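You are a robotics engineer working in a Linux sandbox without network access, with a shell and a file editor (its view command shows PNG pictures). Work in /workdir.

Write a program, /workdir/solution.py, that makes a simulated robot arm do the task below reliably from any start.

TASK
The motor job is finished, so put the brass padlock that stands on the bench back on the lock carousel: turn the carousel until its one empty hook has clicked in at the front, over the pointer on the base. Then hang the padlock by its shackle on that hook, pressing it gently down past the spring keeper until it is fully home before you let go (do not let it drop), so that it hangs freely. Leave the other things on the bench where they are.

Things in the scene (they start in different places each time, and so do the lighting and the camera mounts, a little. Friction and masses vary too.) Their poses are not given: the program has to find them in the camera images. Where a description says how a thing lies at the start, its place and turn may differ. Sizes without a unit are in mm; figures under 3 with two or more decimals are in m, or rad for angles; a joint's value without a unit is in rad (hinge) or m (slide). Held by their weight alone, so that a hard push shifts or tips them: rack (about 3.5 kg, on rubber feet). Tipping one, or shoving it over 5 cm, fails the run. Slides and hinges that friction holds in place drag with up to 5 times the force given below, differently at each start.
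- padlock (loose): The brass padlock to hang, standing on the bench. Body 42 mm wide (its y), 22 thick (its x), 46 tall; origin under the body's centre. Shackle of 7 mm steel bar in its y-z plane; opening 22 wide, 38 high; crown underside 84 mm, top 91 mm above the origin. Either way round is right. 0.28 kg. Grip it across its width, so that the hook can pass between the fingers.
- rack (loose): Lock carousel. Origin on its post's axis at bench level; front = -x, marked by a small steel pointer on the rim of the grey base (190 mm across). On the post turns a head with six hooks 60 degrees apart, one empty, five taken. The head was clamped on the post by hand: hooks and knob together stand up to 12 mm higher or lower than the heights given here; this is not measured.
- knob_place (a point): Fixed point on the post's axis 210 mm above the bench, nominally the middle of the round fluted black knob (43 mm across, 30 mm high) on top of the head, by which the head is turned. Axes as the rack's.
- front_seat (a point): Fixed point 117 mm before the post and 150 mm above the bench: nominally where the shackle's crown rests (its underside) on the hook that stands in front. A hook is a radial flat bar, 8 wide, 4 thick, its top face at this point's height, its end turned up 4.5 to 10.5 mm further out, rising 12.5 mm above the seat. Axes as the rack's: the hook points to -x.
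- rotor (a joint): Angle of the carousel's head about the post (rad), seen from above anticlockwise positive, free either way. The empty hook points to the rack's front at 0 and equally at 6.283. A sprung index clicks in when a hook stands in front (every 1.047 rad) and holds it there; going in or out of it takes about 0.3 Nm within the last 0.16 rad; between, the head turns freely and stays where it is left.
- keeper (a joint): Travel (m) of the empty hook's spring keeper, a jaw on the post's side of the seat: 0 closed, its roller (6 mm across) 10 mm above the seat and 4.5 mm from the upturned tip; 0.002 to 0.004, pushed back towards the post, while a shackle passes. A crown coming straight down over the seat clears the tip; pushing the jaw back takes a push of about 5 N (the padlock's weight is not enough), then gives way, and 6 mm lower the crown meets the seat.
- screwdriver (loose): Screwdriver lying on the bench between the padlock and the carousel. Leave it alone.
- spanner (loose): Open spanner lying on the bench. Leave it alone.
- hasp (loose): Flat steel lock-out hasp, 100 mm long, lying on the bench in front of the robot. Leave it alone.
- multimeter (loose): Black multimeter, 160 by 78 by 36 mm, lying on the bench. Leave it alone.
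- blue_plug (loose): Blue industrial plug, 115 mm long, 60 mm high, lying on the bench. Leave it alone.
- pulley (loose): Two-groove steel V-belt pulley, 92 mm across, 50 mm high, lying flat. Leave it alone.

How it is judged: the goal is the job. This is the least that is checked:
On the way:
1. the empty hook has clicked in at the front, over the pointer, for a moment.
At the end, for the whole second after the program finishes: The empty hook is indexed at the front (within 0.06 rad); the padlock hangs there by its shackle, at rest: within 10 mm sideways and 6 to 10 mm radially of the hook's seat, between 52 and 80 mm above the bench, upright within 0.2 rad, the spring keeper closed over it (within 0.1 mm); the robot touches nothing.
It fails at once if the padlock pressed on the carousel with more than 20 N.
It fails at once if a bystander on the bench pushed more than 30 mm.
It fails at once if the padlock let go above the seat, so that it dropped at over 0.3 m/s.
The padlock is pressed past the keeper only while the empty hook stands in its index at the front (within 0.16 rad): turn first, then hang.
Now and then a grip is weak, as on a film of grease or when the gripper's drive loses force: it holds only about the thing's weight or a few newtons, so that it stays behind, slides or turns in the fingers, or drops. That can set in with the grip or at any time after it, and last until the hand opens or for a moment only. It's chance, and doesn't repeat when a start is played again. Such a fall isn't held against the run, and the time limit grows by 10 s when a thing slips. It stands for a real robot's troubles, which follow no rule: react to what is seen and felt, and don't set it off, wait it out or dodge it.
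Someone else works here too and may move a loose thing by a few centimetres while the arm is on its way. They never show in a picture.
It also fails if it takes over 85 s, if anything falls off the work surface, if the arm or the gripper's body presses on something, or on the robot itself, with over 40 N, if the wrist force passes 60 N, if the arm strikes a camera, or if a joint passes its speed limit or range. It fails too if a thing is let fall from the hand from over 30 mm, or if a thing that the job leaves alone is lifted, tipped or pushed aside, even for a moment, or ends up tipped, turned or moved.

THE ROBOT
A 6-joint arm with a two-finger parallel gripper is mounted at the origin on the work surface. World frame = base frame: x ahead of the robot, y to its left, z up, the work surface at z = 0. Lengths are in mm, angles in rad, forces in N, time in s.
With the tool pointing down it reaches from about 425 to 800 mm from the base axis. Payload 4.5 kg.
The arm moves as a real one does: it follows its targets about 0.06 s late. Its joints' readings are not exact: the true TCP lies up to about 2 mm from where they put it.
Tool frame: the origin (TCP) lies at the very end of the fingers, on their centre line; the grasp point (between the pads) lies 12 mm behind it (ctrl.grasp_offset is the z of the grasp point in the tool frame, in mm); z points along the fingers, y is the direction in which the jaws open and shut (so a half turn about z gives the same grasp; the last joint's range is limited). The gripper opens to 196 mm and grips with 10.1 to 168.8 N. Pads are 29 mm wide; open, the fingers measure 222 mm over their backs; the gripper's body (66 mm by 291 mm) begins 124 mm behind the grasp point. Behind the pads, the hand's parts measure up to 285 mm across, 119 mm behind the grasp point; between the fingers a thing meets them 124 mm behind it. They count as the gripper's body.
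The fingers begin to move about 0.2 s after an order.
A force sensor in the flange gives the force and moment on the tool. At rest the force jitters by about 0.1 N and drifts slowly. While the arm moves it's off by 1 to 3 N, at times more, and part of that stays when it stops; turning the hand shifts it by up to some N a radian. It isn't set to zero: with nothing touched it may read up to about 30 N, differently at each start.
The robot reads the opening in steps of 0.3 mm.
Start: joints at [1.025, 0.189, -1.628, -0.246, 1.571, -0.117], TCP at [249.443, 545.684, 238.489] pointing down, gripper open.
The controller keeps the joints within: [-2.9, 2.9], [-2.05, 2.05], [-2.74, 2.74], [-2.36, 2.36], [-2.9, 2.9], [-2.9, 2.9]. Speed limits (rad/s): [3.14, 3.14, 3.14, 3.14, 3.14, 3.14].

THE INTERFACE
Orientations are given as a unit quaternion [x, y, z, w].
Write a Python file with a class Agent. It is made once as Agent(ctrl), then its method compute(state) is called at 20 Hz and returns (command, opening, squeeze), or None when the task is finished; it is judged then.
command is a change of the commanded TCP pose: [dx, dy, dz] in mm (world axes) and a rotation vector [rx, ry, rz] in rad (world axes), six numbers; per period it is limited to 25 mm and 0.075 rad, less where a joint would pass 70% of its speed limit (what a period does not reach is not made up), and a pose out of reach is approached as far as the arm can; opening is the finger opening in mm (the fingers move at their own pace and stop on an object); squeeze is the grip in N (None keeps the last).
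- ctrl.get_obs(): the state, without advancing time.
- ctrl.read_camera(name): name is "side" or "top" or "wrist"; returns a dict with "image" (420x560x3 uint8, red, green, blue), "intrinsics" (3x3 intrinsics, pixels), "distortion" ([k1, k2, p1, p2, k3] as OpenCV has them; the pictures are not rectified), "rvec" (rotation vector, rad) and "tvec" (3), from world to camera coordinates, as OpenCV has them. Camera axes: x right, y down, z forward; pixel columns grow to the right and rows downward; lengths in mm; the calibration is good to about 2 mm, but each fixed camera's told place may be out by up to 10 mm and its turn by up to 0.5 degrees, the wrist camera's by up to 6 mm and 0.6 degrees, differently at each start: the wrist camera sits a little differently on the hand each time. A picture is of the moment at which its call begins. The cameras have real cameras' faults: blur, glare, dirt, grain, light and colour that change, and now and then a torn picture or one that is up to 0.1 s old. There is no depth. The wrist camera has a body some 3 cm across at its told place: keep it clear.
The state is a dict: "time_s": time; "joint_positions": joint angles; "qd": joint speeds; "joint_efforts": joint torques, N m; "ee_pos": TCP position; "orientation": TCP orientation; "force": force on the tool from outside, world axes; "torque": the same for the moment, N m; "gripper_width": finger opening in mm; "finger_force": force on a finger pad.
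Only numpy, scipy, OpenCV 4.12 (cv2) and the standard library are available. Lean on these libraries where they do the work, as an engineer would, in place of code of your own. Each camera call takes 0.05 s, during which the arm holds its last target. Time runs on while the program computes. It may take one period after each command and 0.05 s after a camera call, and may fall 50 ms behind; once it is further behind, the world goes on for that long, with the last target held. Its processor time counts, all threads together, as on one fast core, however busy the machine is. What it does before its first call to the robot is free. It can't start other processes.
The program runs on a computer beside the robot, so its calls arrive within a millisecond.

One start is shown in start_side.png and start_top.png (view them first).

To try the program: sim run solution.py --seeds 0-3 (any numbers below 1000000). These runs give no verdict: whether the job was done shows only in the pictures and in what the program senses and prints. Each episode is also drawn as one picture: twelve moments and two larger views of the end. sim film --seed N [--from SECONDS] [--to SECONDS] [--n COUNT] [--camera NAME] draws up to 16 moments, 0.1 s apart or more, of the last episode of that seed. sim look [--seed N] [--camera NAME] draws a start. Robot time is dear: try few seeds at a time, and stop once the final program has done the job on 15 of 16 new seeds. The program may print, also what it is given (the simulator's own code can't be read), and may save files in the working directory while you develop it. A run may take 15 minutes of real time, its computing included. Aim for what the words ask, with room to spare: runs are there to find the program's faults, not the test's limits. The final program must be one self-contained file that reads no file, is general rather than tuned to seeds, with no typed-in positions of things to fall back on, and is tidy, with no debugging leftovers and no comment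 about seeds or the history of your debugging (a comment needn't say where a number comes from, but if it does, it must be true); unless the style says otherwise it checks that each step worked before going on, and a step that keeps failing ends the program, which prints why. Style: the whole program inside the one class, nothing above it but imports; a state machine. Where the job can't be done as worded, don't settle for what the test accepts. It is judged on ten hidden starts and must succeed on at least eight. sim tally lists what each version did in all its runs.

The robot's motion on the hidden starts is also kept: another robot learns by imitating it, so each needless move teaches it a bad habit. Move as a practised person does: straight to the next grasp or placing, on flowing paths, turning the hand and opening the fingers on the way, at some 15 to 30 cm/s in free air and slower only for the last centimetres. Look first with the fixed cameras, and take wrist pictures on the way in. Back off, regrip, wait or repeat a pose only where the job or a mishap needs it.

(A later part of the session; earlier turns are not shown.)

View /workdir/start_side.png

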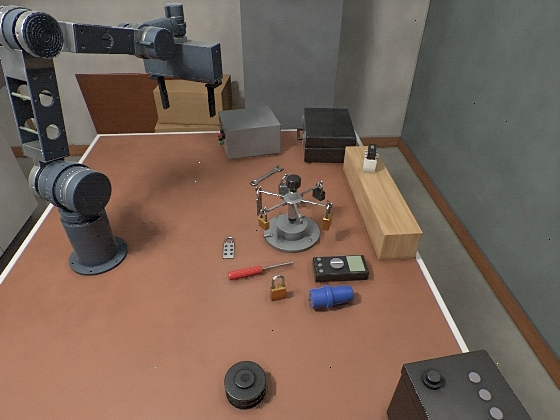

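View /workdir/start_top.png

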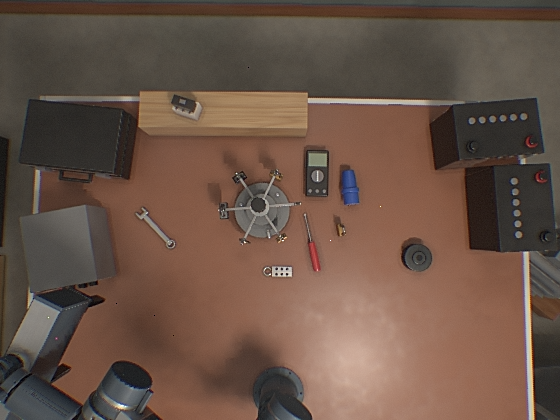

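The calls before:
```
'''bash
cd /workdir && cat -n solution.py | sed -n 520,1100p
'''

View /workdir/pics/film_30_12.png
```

```text
   520	        u, speed, since, waited, halt = 0.0, 0.0, 0, 0, False
   521	        while True:
   522	            change = np.array(route()) - points[1:]
   523	            points[1:] += np.clip(0.6 * change, -most, most) * (not halt)
   524	            behind = 4 * np.abs(change[-1, :4] / most[:4]).max()
   525	            spline = BSpline(knots, points, degree)
   526	            us = u + (1 - u) * np.linspace(0, 1, 100) ** 1.5
   527	            path = spline(us)
   528	            steps = np.diff(path, axis=0)
   529	            ahead = np.r_[0, np.cumsum(np.maximum(np.linalg.norm(steps[:, :3], axis=1), lever * np.abs(steps[:, 3])))]
   530	            unsure = target is not None and (not self.confirmed(target) or behind > 8)
   531	            room = max(ahead[-1] - stand_off * unsure, 0)
   532	            speed = min(speed - 3 * gain if halt else speed + gain,
   533	                        np.sqrt(2 * self.ACCEL * room + gain ** 2 / 4) - gain / 2,
   534	                        np.sqrt(path[:, 4] ** 2 + 2 * self.ACCEL * ahead).min())
   535	            if halt and speed <= 0:
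   536	                return False
   537	            step = min(speed * self.PERIOD, room)
   538	            u = np.interp(step, ahead, us)
   539	            yield self.move_to(spline(u)[:4])
   540	            if ahead[-1] - step < 0.3 and behind < 0.5 and not unsure and not halt:
   541	                return True
   542	            waited += unsure and room < 1
   543	            since += 1
   544	            if steps[0, 2] <= 0 and (list(self.forces)[-4:][0] - self.forces[-1]) @ self.unit(steps[0, :3]) > 14:
   545	                yield self.move_to(np.r_[self.obs["ee_pos"] - 2 * self.unit(steps[0, :3]), self.hand[3]])
   546	                return False
   547	            halt = halt or waited > 30 or bool(until and until())
   548	            if watch and not halt and since >= every and ahead[-1] < within and (unsure or ahead[-1] > 0.3 * stand_off + 8):
   549	                since, halt = 0, watch() is False
   550	
   551	    def hold(self, periods):
   552	        for _ in range(periods):
   553	            yield self.move_to(self.hand)
   554	
   555	    def touch_down(self, lowest):
   556	        """Go down slowly until the bench is felt."""
   557	        yield from self.hold(3)
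   558	        free = self.obs["force"][2]
   559	        while self.hand[2] > lowest and self.obs["force"][2] - free < 4:
   560	            yield self.move_to(self.hand - [0, 0, 0.9, 0])
   561	
   562	    def rise(self, height):
   563	        """Go straight up to a height."""
   564	        goal = (*self.hand[:2], max(height, self.hand[2]), self.hand[3], 200)
   565	        yield from self.glide(lambda: [goal])
   566	
   567	    def close(self):
   568	        """Close the fingers and wait until they have stopped."""
   569	        self.opening = 0.0
   570	        for count in range(30):
   571	            yield self.move_to(self.hand)
   572	            self.grip_width = self.obs["gripper_width"]
   573	            if count > 5 and abs(self.grip_width - self.previous["gripper_width"]) < 0.4:
   574	                return
   575	
   576	    def open(self, opening):
   577	        """Open the fingers and wait until they are clear."""
   578	        self.opening = opening
   579	        for _ in range(30):
   580	            yield self.move_to(self.hand)
   581	            if self.obs["gripper_width"] > opening - 8:
   582	                return
   583	
   584	    # ---------------------------------------------------------------- finding things
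   585	
   586	    def calibrate_wrist(self):
   587	        """Find how the wrist camera sits on the hand from the outline of the open fingers."""
   588	        view = self.view(self.ctrl.read_camera("wrist"))
   589	        tool = self.tool()
   590	        eye = np.linalg.inv(view["T"] @ tool)[:3, 3]
   591	        half = self.obs["gripper_width"] / 2
   592	        fingers = np.vstack([self.line(np.multiply(a, (1, s, 1)) - eye, np.multiply(b, (1, s, 1)) - eye, n) for s in (-1, 1) for a, b, n in (
   593	            ((13.5, half + 12.5, -4), (13.5, half + 14, -50), 10), ((13.5, half + 5, -0.3), (13.5, half + 10.4, -0.3), 4),
   594	            ((10, half + 1.15, -0.15), (-10, half + 1.15, -0.15), 8), ((-14.1, half + 1.15, -3), (-14.1, half + 1.15, -16), 6))])
   595	        body = self.line(np.array([28.1, -32, -135.5]) - eye, np.array([28.1, 32, -135.5]) - eye, 10)
   596	        sigma = (3, 3, 3, 0.005, 0.005, 0.005)
   597	        told = tool @ self.pose(eye)
   598	        rough, _, _ = self.fit(view, fingers, told, sigma, (16, 6))
   599	        fitted, quality, _ = self.fit(view, np.vstack([fingers, body]), told, sigma, (6, 3), rough)
   600	        if quality > 0.75:
   601	            self.mount = view["T"] @ fitted @ self.pose(-eye)
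   602	        return quality > 0.75
   603	
   604	    def find_rack(self, top, side):
   605	        """Search the whole of the arm's reach for the six-armed head."""
   606	        guesses = [self.placed((600, 0, 0, a)) for a in np.arange(15) * self.SIXTH / 15]
   607	        score, T = max(self.match(top, self.head_model, guesses, 450, self.SEAT_HEIGHT), key=lambda m: m[0])
   608	        T, quality, _ = self.fit(top, self.head_model, T, (10, 10, 0, 0, 0, 0.1), (3, 2))
   609	        if score < 0.18 or quality < 0.6:
   610	            return False
   611	        self.rack = self.track(T, (10, 10, 8, 0.05))
   612	        self.front_votes[:], self.hook_loads = 0, []
   613	        self.read_hooks(top, T)
   614	        self.read_hooks(side, self.match(side, self.head_model, [T], 40, self.SEAT_HEIGHT)[0][1])
   615	        self.read_pointer(top, T, 0.5)
   616	        return True
   617	
   618	    def brass_spots(self, view, x, y, height):
   619	        """How much a level grid of 5 mm, as seen in a picture, looks like a padlock-sized patch of brass."""
   620	        uv = self.project(view, np.c_[x.ravel(), y.ravel(), np.full(x.size, height)]).reshape(*x.shape, 2)
   621	        brass = self.sample(self.brass(view["image"]) * view["free"], uv, cv2.BORDER_CONSTANT)
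   622	        return np.maximum(cv2.GaussianBlur(brass, (0, 0), 2) - cv2.GaussianBlur(brass, (0, 0), 7), 0)
   623	
   624	    def find_lock(self, above, side, keep_off, rests):
   625	        """Search the bench for a patch that is brass in both views, then for how the padlock rests there."""
   626	        x, y = np.meshgrid(np.arange(250, 850, 5.0), np.arange(-650, 650, 5.0))
   627	        first, second = (self.brass_spots(view, x, y, 25) for view in (above, side))
   628	        both = np.sqrt(first * second) * (np.hypot(x - self.rack["mean"][0], y - self.rack["mean"][1]) > keep_off)
   629	        if both.max() < 0.02:
   630	            return False
   631	        spot = x.flat[np.argmax(both)], y.flat[np.argmax(both)]
   632	        options = []
   633	        for rest in rests:
   634	            turns = np.arange(18 if rest == "standing" else 36) * np.pi / 18
   635	            guesses = [self.placed((*spot, 0, a)) for a in turns]
   636	            found = [self.match(view, self.lock_models[rest], guesses, 22, 25) for view in (above, side)]
   637	            options += [(a[0] + b[0], rest, a[1]) for a, b in zip(*found)]
   638	        _, self.rest, T = max(options, key=lambda option: option[0])
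   639	        self.lock = self.track(T, (10, 10, 0.1, 0.3))
   640	        return True
   641	
   642	    def sight_head(self, view, spread):
   643	        """The head's pose and its covariance in a wrist picture, searched `spread` to either side; or None."""
   644	        guesses = [self.placed(self.rack["mean"] + [0, 0, 0, a]) for a in np.linspace(-spread, spread, 1 + int(spread / 0.04))]
   645	        base = self.base_model - np.r_[0, 0, self.rack["mean"][2], np.zeros(11)]
   646	        score, T = max(self.match(view, np.vstack([self.head_model, base]), guesses, 55, self.SEAT_HEIGHT), key=lambda m: m[0])
   647	        T, quality, cov = self.fit(view, self.head_model, T, (10, 10, 10, 0, 0, 0.1), (10, 5, 3))
   648	        return (T, cov) if score > 0.15 and quality > 0.3 else None
   649	
   650	    def watch_rack(self, view):
   651	        """Update the head's pose, the pointer's direction and the hooks' loads from a wrist picture."""
   652	        before = self.rack["mean"].copy()
   653	        sighting = self.sight_head(view, self.SIXTH / 2 if self.rack["missed"] else 0.08)
   654	        self.rack["missed"] = sighting is None or not self.update(self.rack, view, *sighting, self.SEAT_HEIGHT, self.SIXTH)
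   655	        if self.rack["missed"]:
   656	            return
   657	        jump = self.rack["mean"] - before
   658	        if np.linalg.norm(jump[:2]) > 12:    # the whole carousel was moved, and its pointer with it
   659	            self.front_votes = np.interp(self.fronts - jump[3], self.fronts, self.front_votes)
   660	        T = self.placed((*sighting[0][:3, 3], self.nearest(self.heading(sighting[0]), self.rack["mean"][3], self.SIXTH)))
   661	        self.read_pointer(view, T, 1.0)
   662	        if self.state == "reach_knob" and self.picked_at is None:
   663	            self.read_hooks(view, T)
   664	
   665	    def watch_lock(self):
   666	        """Update the pose of the padlock on the bench from a wrist picture: colour finds it, edges place it."""
   667	        view, model = self.wrist_view(), self.lock_models[self.rest]
   668	        self.hide_locks(view, view["free"], self.placed(self.rack["mean"]))
   669	        x, y = np.meshgrid(*(c + np.arange(-75, 76, 5.0) for c in self.lock["mean"][:2]))
   670	        spots = self.brass_spots(view, x, y, 22 if self.rest == "flat" else 42)
   671	        if spots.max() < 0.025:
   672	            return
   673	        spot = x.flat[np.argmax(spots)], y.flat[np.argmax(spots)]
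   674	        guesses = [self.placed((*spot, 0, self.lock["mean"][3] + a)) for a in np.arange(-8, 8) * np.pi / 16]
   675	        score, T = max(self.match(view, model, guesses, 12, 46), key=lambda m: m[0])
   676	        T, quality, cov = self.fit(view, model, T, (5, 5, 0, 0, 0, 0.15), (4, 2))
   677	        if score > 0.18 and quality > 0.33:
   678	            self.update(self.lock, view, T, cov, 46, np.pi)
   679	
   680	    def note_grip(self):
   681	        """Refine where the padlock sits between the fingers."""
   682	        view = self.wrist_view()
   683	        view["free"] = view["past_hand"]
   684	        expected = view["tool"] @ self.held
   685	        T, quality, _ = self.fit(view, self.lock_models["standing"], expected, (2, 1, 0, 0, 0, 0), (4, 2))
   686	        if quality > 0.4:
   687	            self.held = self.held @ self.pose((0.6 * (np.linalg.inv(expected) @ T)[0, 3], 0, 0))
   688	        self.keep_grip_picture(view)
   689	
   690	    def keep_grip_picture(self, view):
   691	        """Keep the held padlock's picture, to compare later ones with, and how it shifts per mm of sliding."""
   692	        T = view["tool"] @ self.held
   693	        uv = self.project(view, [(13, -19, 25), (13, 19, 25), (-11, -19, 46), (-11, 19, 46), (0, 0, 86)], T)
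   694	        (left, top), (right, bottom) = uv.min(axis=0).astype(int), uv.max(axis=0).astype(int)
   695	        bottom = min(bottom, view["hand_row"] - 3)
   696	        rows = self.project(view, [(0, 0, 52), (0, 0, 51)], T)[:, 1]
   697	        self.grip_picture = (np.s_[top - 12:bottom + 12, left - 2:right + 2],
   698	                             self.edge_field(view["ycc"])[top:bottom, left:right], rows[1] - rows[0])
   699	
   700	    def slide(self, view):
   701	        """How far the padlock has slid out of the fingers, None if out of sight. Any slide is checked in a second picture."""
   702	        window, picture, rows_per_mm = self.grip_picture
   703	
   704	        def measure(view):
   705	            likeness = cv2.matchTemplate(self.edge_field(view["ycc"][window]), picture, cv2.TM_CCOEFF_NORMED).max(axis=1)
   706	            shift = np.argmax(likeness) - 12
   707	            return None if likeness.max() < 0.3 else 0 if abs(shift) <= 1 else shift / rows_per_mm
   708	
   709	        return 0 if measure(view) == 0 else measure(self.wrist_view())
   710	
   711	    def allow_for(self, slide):
   712	        """Take a small slide into account. False if the grip is no longer fit to go on with."""
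   713	        if slide is None or slide < 0 or self.held[2, 3] + slide > self.picked_at[2] + 13:
   714	            return False
   715	        if slide:
   716	            self.held = self.pose((0, 0, slide)) @ self.held
   717	            self.keep_grip_picture(self.wrist_view())
   718	        return True
   719	
   720	    def is_hanging(self, view):
   721	        """Whether the padlock shows under the front hook."""
   722	        hook = self.placed((*self.rack["mean"][:3], self.hook_angle()))
   723	        expected = hook @ self.pose((self.SEAT_RADIUS + 1, 0, self.SEAT_HEIGHT - self.CROWN + 3))
   724	        return self.fit(view, self.lock_models["standing"], expected, (3, 2, 6, 0.03, 0.03, 0.05))[1] > 0.35
   725	
   726	    def read_pointer(self, view, head, weight):
   727	        """Add one picture's evidence for the direction of the pointer and the two bolts on the base."""
   728	        base, quality, _ = self.fit(view, self.base_model, self.pose((*head[:2, 3], 0)), (3, 3, 0, 0, 0, 0), (3, 2))
   729	        if quality < 0.4:
   730	            return
   731	        free = view["free"].copy()
   732	        for k in range(6):
   733	            self.blank(view, free, head @ self.placed((0, 0, 0, k * self.SIXTH)), (0, -7, 146), (128, 7, 152))
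   734	        self.hide_locks(view, free, head)
   735	        self.blank(view, free, head, (-22, -22, 150), (22, 22, 225))
   736	        spin = Rotation.from_rotvec(np.outer(self.fronts, (0, 0, 1))).as_matrix()
   737	        points, tangents = (np.einsum("aij,nj->ani", spin, self.pointer_model[:, k:k + 3]).reshape(-1, 3) for k in (0, 3))
   738	        uv, along = self.project_edges(view, points, tangents, base)
   739	        field = self.sample(self.edge_field(view["ycc"]) * free[..., None], uv.reshape(len(spin), -1, 2), cv2.BORDER_CONSTANT)
   740	        self.front_votes += weight * np.sum(field * self.edge_code(along).reshape(field.shape), axis=2).mean(axis=1)
   741	
   742	    def read_hooks(self, view, head):
   743	        """Note for each hook how much the place where a lock would hang differs from what is beside it."""
   744	        lock = [(117, s * y, z) for s in (-1, 1) for y, z in ((10, 150), (13, 142), (13, 130), (12, 115), (12, 100))]
   745	        beside = [(117, s * 42, z) for s in (-1, 1) for z in (150, 125, 100)]
   746	        loads = np.full(6, np.nan)
   747	        for k in range(6):
   748	            uv = self.project(view, lock + beside, head @ self.placed((0, 0, 0, k * self.SIXTH)))[None]
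   749	            if self.sample(view["free"], uv[:, :len(lock)], cv2.BORDER_CONSTANT).all():
< truncated lines 231-283 >
...ax(now["time_s"] - self.previous["time_s"], self.PERIOD)
   803	        velocity = (now["ee_pos"] - self.previous["ee_pos"]) / span
   804	        spin = (Rotation.from_quat(now["orientation"]) * Rotation.from_quat(self.previous["orientation"]).inv()).as_rotvec() / span
   805	        turned = Rotation.from_rotvec(-self.PICTURE_LAG * spin) * Rotation.from_quat(now["orientation"])
   806	        tool = self.pose(now["ee_pos"] - self.PICTURE_LAG * velocity, turned.as_rotvec())
   807	        view.update(T=self.mount @ np.linalg.inv(tool), tool=tool, velocity=velocity, spin=np.linalg.norm(spin))
   808	        half = now["gripper_width"] / 2
   809	        for s in (-1, 1):
   810	            self.blank(view, view["free"], tool, (-16, s * (half - 1), -110), (16, s * (half + 17), 2))
   811	        view["hand_row"] = int(self.project(view, [(30, 0, -135.5)], tool)[0, 1])
   812	        view["free"][view["hand_row"]:] = 0
   813	        view["past_hand"] = view["free"].copy()
   814	        if self.held is not None:
   815	            self.blank(view, view["free"], tool @ self.held, (-13, -22, -2), (13, 22, 93))
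   816	        return view
   817	
   818	    def hide_locks(self, view, mask, head):
   819	        """Clear the five locks that hang on the carousel in a mask."""
   820	        for k in range(1, 6):
   821	            self.blank(view, mask, head @ self.placed((0, 0, 0, (self.empty_hook() + k) * self.SIXTH)), (105, -25, 65), (129, 25, 155))
   822	
   823	    def blank(self, view, mask, T, low, high):
   824	        """Clear a box's image in a mask."""
   825	        corners = np.stack(np.meshgrid(*zip(low, high)), axis=-1).reshape(-1, 3)
   826	        cv2.fillConvexPoly(mask, cv2.convexHull(np.rint(self.project(view, corners, T)).astype(np.int32)), 0)
   827	
   828	    def project(self, view, points, T=np.eye(4)):
   829	        local = self.apply(view["T"] @ T, points)
   830	        local[:, 2] = np.maximum(local[:, 2], np.hypot(local[:, 0], local[:, 1]) / 1.2)    # where the lens model holds
   831	        return cv2.projectPoints(local, np.zeros(3), np.zeros(3), view["K"], view["distortion"])[0][:, 0]
   832	
   833	    def project_edges(self, view, points, tangents, T):
   834	        uv = self.project(view, points, T)
   835	        along = self.project(view, points + tangents, T) - uv
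   836	        return uv, along / (np.linalg.norm(along, axis=1, keepdims=True) + 1e-9)
   837	
   838	    def outline(self, view, model, T):
   839	        """The model's visible rows, their pixels and their directions in the picture."""
   840	        sight = np.linalg.inv(view["T"] @ T)[:3, 3] - model[:, :3]
   841	        first, second = (np.sum(sight * model[:, k:k + 3], axis=1) >= 0 for k in (6, 9))
   842	        visible = model[(first != second) | (first & (model[:, 12] > 0))]
   843	        return visible, *self.project_edges(view, visible[:, :3], visible[:, 3:6], T)
   844	
   845	    @staticmethod
   846	    def sample(image, uv, border=cv2.BORDER_REPLICATE):
   847	        return cv2.remap(image, uv.astype(np.float32), None, cv2.INTER_LINEAR, borderMode=border)
   848	
   849	    @staticmethod
   850	    def brass(image):
   851	        """How much yellower each pixel is than the bench around it, unless it is greenish."""
   852	        red, green, blue = cv2.split(cv2.log(cv2.GaussianBlur(image, (0, 0), 0.8).astype(np.float32) + 12))
   853	
   854	        def above_bench(a):
   855	            small = cv2.resize(a, None, fx=1 / 14, fy=1 / 14, interpolation=cv2.INTER_AREA)
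   856	            return a - cv2.resize(cv2.medianBlur(cv2.medianBlur(small, 5), 5), a.shape[::-1])
   857	
   858	        warm = (red - green > 0.03) | (image[..., 0] > 240)
   859	        return np.clip(above_bench(green - blue) - 2 * np.maximum(above_bench(red - green), 0), 0, 0.6) * warm
   860	
   861	    @staticmethod
   862	    def edge_field(ycc):
   863	        """Edge direction per pixel as a doubled angle, of length up to 1 whatever the light."""
   864	        smooth = cv2.GaussianBlur(ycc, (0, 0), 0.7)
   865	        gx, gy = cv2.Sobel(smooth, -1, 1, 0, scale=0.25), cv2.Sobel(smooth, -1, 0, 1, scale=0.25)
   866	        xx, yy, xy = (cv2.transform(a, np.ones((1, 3), np.float32)) for a in (gx * gx, gy * gy, gx * gy))
   867	        norm = xx + yy + (0.1 * (smooth[..., 0] + 40)) ** 2
   868	        return cv2.GaussianBlur(cv2.merge([(xx - yy) / norm, 2 * xy / norm]), (0, 0), 0.8)
   869	
   870	    @staticmethod
   871	    def edge_code(along):
   872	        return np.c_[along[:, 1] ** 2 - along[:, 0] ** 2, -2 * along[:, 0] * along[:, 1]]
   873	
   874	    def match(self, view, model, poses, radius, height):
   875	        """Slide the model's outline over the picture: (score, pose shifted over the bench) for each pose."""
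   876	        centre = np.r_[poses[0][:2, 3], height]
   877	        corner = self.project(view, centre + np.array([[0, 0, 0], [1, 0, 0], [0, 1, 0]]))
   878	        pixels_per_mm = (corner[1:] - corner[0]).T
   879	        shrink = min(1, 0.7 / np.linalg.norm(pixels_per_mm, 2))
   880	        reach = int(radius * shrink * np.linalg.norm(pixels_per_mm, 2)) + 1
   881	        small = cv2.resize(view["ycc"], None, fx=shrink, fy=shrink, interpolation=cv2.INTER_AREA)
   882	        field = self.edge_field(small) * cv2.resize(view["free"], small.shape[1::-1])[..., None]
   883	        outlines = [self.outline(view, model, T) for T in poses]
   884	        count = max(max(self.sample(view["free"], uv[None], cv2.BORDER_CONSTANT).sum(), len(uv) / 3) for _, uv, _ in outlines)
   885	        found = []
   886	        for T, (_, uv, along) in zip(poses, outlines):
   887	            uv = np.rint((uv + 0.5) * shrink - 0.5).astype(int)
   888	            low, size = uv.min(axis=0), np.ptp(uv, axis=0) + 1
   889	            template = np.zeros((size[1], size[0], 2), np.float32)
   890	            np.add.at(template, tuple((uv - low).T[::-1]), self.edge_code(along) / count)
   891	            window = cv2.warpAffine(field, np.float32(np.c_[np.eye(2), reach - low]), tuple(size + 2 * reach), flags=cv2.INTER_NEAREST)
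   892	            _, score, _, at = cv2.minMaxLoc(cv2.matchTemplate(window, template, cv2.TM_CCORR))
   893	            shift = np.linalg.lstsq(pixels_per_mm, (np.array(at) - reach) / shrink, rcond=1e-3)[0]
   894	            found.append((score, self.pose((*shift, 0)) @ T))
   895	        return found
   896	
   897	    def fit(self, view, model, T, sigma, reaches=(6, 3), guess=None):
   898	        """Refine a pose by pulling the outline onto the picture's edges, searched `reaches` pixels wide.
   899	
   900	        sigma is the prior spread along and about the model's axes, 0 for fixed.
   901	        Returns the pose, the share of the outline that lies on an edge, and the covariance.
   902	        """
   903	        sigma = np.array(sigma, float)
   904	        axes = np.flatnonzero(sigma)
   905	        first = np.eye(4) if guess is None else np.linalg.inv(T) @ guess
   906	        delta = np.r_[first[:3, 3], Rotation.from_matrix(first[:3, :3]).as_rotvec()]
   907	
   908	        def moved(d):
   909	            return T @ self.pose(d[:3], d[3:])
   910	
   911	        for reach in reaches:
   912	            visible, uv, along = self.outline(view, model, moved(delta))
   913	            free = self.sample(view["free"], uv[None], cv2.BORDER_CONSTANT)[0] > 0
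   914	            if free.sum() < 12:
   915	                return T, 0.0, np.diag(sigma ** 2)
   916	            points, shiny, uv, along = visible[free, :3], visible[free, 13] > 0, uv[free], along[free]
   917	            normal = along[:, ::-1] * [1, -1]
   918	            J = np.stack([np.sum((self.project(view, points, moved(delta + 1e-3 * sigma * np.eye(6)[k])) - uv) * normal, axis=1) / 1e-3
   919	                          for k in axes], axis=1)
   920	            offsets = np.arange(-reach - 2, reach + 2.1, 0.5)
   921	            across = uv[:, None] + offsets[:, None] * normal[:, None]
   922	            profile = np.mean([self.sample(view["ycc"], across + k * along[:, None]) for k in range(-2, 3)], axis=0)
   923	            contrast = profile[:, 3:] - profile[:, :-3]
   924	            contrast[shiny] *= (0, 1.5, 1.5)
   925	            edge = np.linalg.norm(contrast, axis=2) / (profile[..., 0].mean(axis=1, keepdims=True) + 40)
   926	            before, mid, after = edge[:, :-2], edge[:, 1:-1], edge[:, 2:]
   927	            peak = (mid > before) & (mid >= after)
   928	            at = offsets[2:-3] + 0.25 + 0.25 * peak * (after - before) / np.maximum(2 * mid - before - after, 1e-6)
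   929	            strength = peak * mid ** 2 / (mid ** 2 + 0.06 ** 2)
   930	            step, rows = np.zeros(len(axes)), np.arange(len(points))
   931	            for width in np.geomspace(0.7 * reach, max(0.8, reach / 5), 8):
   932	                miss = at - (J @ step)[:, None]
   933	                vote = strength * np.exp(-0.5 * (miss / width) ** 2)
   934	                best = np.argmax(vote * np.sqrt(mid), axis=1)
   935	                weight = vote[rows, best] / 0.8 ** 2
   936	                H = J.T @ (weight[:, None] * J) + np.eye(len(axes))
   937	                step += np.linalg.solve(H, J.T @ (weight * miss[rows, best]) - delta[axes] / sigma[axes] - step)
   938	            delta[axes] += step * sigma[axes]
   939	        cov = np.zeros((6, 6))
   940	        cov[np.ix_(axes, axes)] = np.linalg.inv(H) * np.outer(sigma[axes], sigma[axes])
   941	        return moved(delta), vote[rows, best].mean(), cov
   942	
   943	    # ---------------------------------------------------------------- edge models
   944	
   945	    def build_models(self):
   946	        """A model has a row per edge point: place, tangent, the two faces' normals, 1 if it shows as a crease,
   947	        and 1 if it is so shiny that only the change of colour marks it."""
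   948	        X, Y, Z = np.eye(3)
   949	
   950	        def closed(corners):
   951	            return list(corners) + list(corners[:2])
   952	
   953	        def box(a, b):
   954	            return closed([(a, -b), (a, b), (-a, b), (-a, -b)])
   955	
   956	        def rim(radius, bottom, top):
   957	            return [(0, bottom), (radius, bottom), (radius, top), (0, top)]
   958	
   959	        def spokes(angles):
   960	            return np.c_[np.cos(angles), np.sin(angles), 0 * angles]
   961	
   962	        ring = spokes(np.arange(24) * np.pi / 12)
   963	        head = [self.sweep(0 * ring, ring, Z, rim(20.5, 196, 224))]
   964	        for out in spokes(np.arange(6) * self.SIXTH):
   965	            side = np.cross(Z, out)
   966	            head += [self.sweep(np.outer(np.arange(38, 104, 8), out) + 148 * Z, side, Z, box(4, 2)),
   967	                     self.sweep(np.outer(np.linspace(-1.5, 1.5, 5), side), out, Z, rim(128, 146, 160), shiny=True),
   968	                     self.sweep(np.outer((123, 125), out) + 153 * Z, side, Z, box(4, 7))]
   969	        self.head_model = np.vstack(head)
   970	
   971	        ring = spokes(np.arange(48) * np.pi / 24)
   972	        self.base_model = self.sweep(0 * ring, ring, Z, rim(95, 3, 12))
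   973	        ring = spokes(np.arange(8) * np.pi / 4)
   974	        self.pointer_model = np.vstack(
   975	            [self.line((81, y, 16), (99, y, 16), 7)[:, :6] for y in (-4, 4)] + [self.line((101, -2, 16), (101, 2, 16), 2)[:, :6]]
   976	            + [np.c_[75 * bolt + 6 * ring + 15 * Z, np.cross(Z, ring)] for bolt in spokes(np.array([2, 4]) * self.SIXTH)])
   977	
   978	        bar = closed(3.5 * spokes(np.arange(16) * np.pi / 8)[:, :2])
   979	        arc = np.roll(spokes(np.linspace(0, np.pi, 9)), 1, axis=1)
   980	        lock = np.vstack([
   981	            self.sweep(np.outer(np.linspace(-16, 16, 9), Y) + 23 * Z, X, Z, box(10.3, 22.3), True),
   982	            self.sweep(np.outer(np.linspace(-6, 6, 5), X) + 23 * Z, Y, Z, box(20.3, 22.3), True),
   983	            self.sweep(np.outer(np.linspace(6, 40, 5), Z), X, Y, box(10.3, 20.3)),
   984	            self.sweep(14.5 * arc + 73 * Z, arc, X, bar),
   985	            self.sweep([(0, y, z) for y in (-14.5, 14.5) for z in (54, 63)], X, Y, bar)])
   986	        self.lock_models = {"standing": lock}
   987	        for rest, axes in (("flat", [Z, Y, -X]), ("on edge", [Z, X, Y])):    # fallen, the shackle towards +x
   988	            model = np.c_[(lock[:, :12].reshape(-1, 3) @ np.transpose(axes)).reshape(-1, 12), lock[:, 12:]]
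   989	            model[:, :3] += (-self.LOCK_MIDDLE, 0, self.FALLEN[rest][0])
   990	            self.lock_models[rest] = model
   991	
   992	    @staticmethod
   993	    def sweep(centres, u, v, profile, creases=False, shiny=False):
   994	        """The edges made by the inner corners of an anticlockwise (u, v) profile at each of the centres."""
   995	        centres = np.array(centres, float)
   996	        u, v = np.broadcast_to(u, centres.shape), np.broadcast_to(v, centres.shape)
   997	        rows = []
   998	        for a, b, c in zip(profile, profile[1:], profile[2:]):
   999	            faces = [(q[1] - p[1]) * u - (q[0] - p[0]) * v for p, q in ((a, b), (b, c))]
  1000	            rows.append(np.c_[centres + b[0] * u + b[1] * v, np.cross(u, v), faces[0], faces[1], np.tile((creases, shiny), (len(u), 1))])
  1001	        return np.vstack(rows)
  1002	
  1003	    def line(self, a, b, count):
  1004	        """A straight edge that is always visible."""
  1005	        return np.c_[np.linspace(a, b, count), np.tile(np.r_[self.unit(np.subtract(b, a)), np.zeros(6), 1, 0], (count, 1))]
  1006	
  1007	    # ---------------------------------------------------------------- frames
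  1008	
  1009	    def tool(self):
  1010	        return self.pose(self.obs["ee_pos"], Rotation.from_quat(self.obs["orientation"]).as_rotvec())
  1011	
  1012	    def placed(self, place):
  1013	        return self.pose(place[:3], (0, 0, place[3]))
  1014	
  1015	    def heading(self, T, near=0.0):
  1016	        """The turn of a frame about the vertical, read from its y axis."""
  1017	        side = T[:2, 1] * np.sign(T[2, 2])
  1018	        return self.nearest(np.arctan2(-side[0], side[1]), near, 2 * np.pi)
  1019	
  1020	    @staticmethod
  1021	    def attitude(yaw):
  1022	        return Rotation.from_euler("ZX", (yaw, np.pi))
  1023	
  1024	    @staticmethod
  1025	    def pose(position, rotvec=(0, 0, 0)):
  1026	        T = np.eye(4)
  1027	        T[:3, :3] = cv2.Rodrigues(np.array(rotvec, float))[0]
  1028	        T[:3, 3] = position
  1029	        return T
  1030	
  1031	    @staticmethod
  1032	    def apply(T, points):
  1033	        return np.asarray(points, float) @ T[:3, :3].T + T[:3, 3]
  1034	
  1035	    @staticmethod
  1036	    def nearest(angle, near, period):
  1037	        return near + (angle - near + period / 2) % period - period / 2
  1038	
  1039	    @staticmethod
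  1040	    def unit(vector):
  1041	        return vector / (np.linalg.norm(vector) + 1e-9)
```

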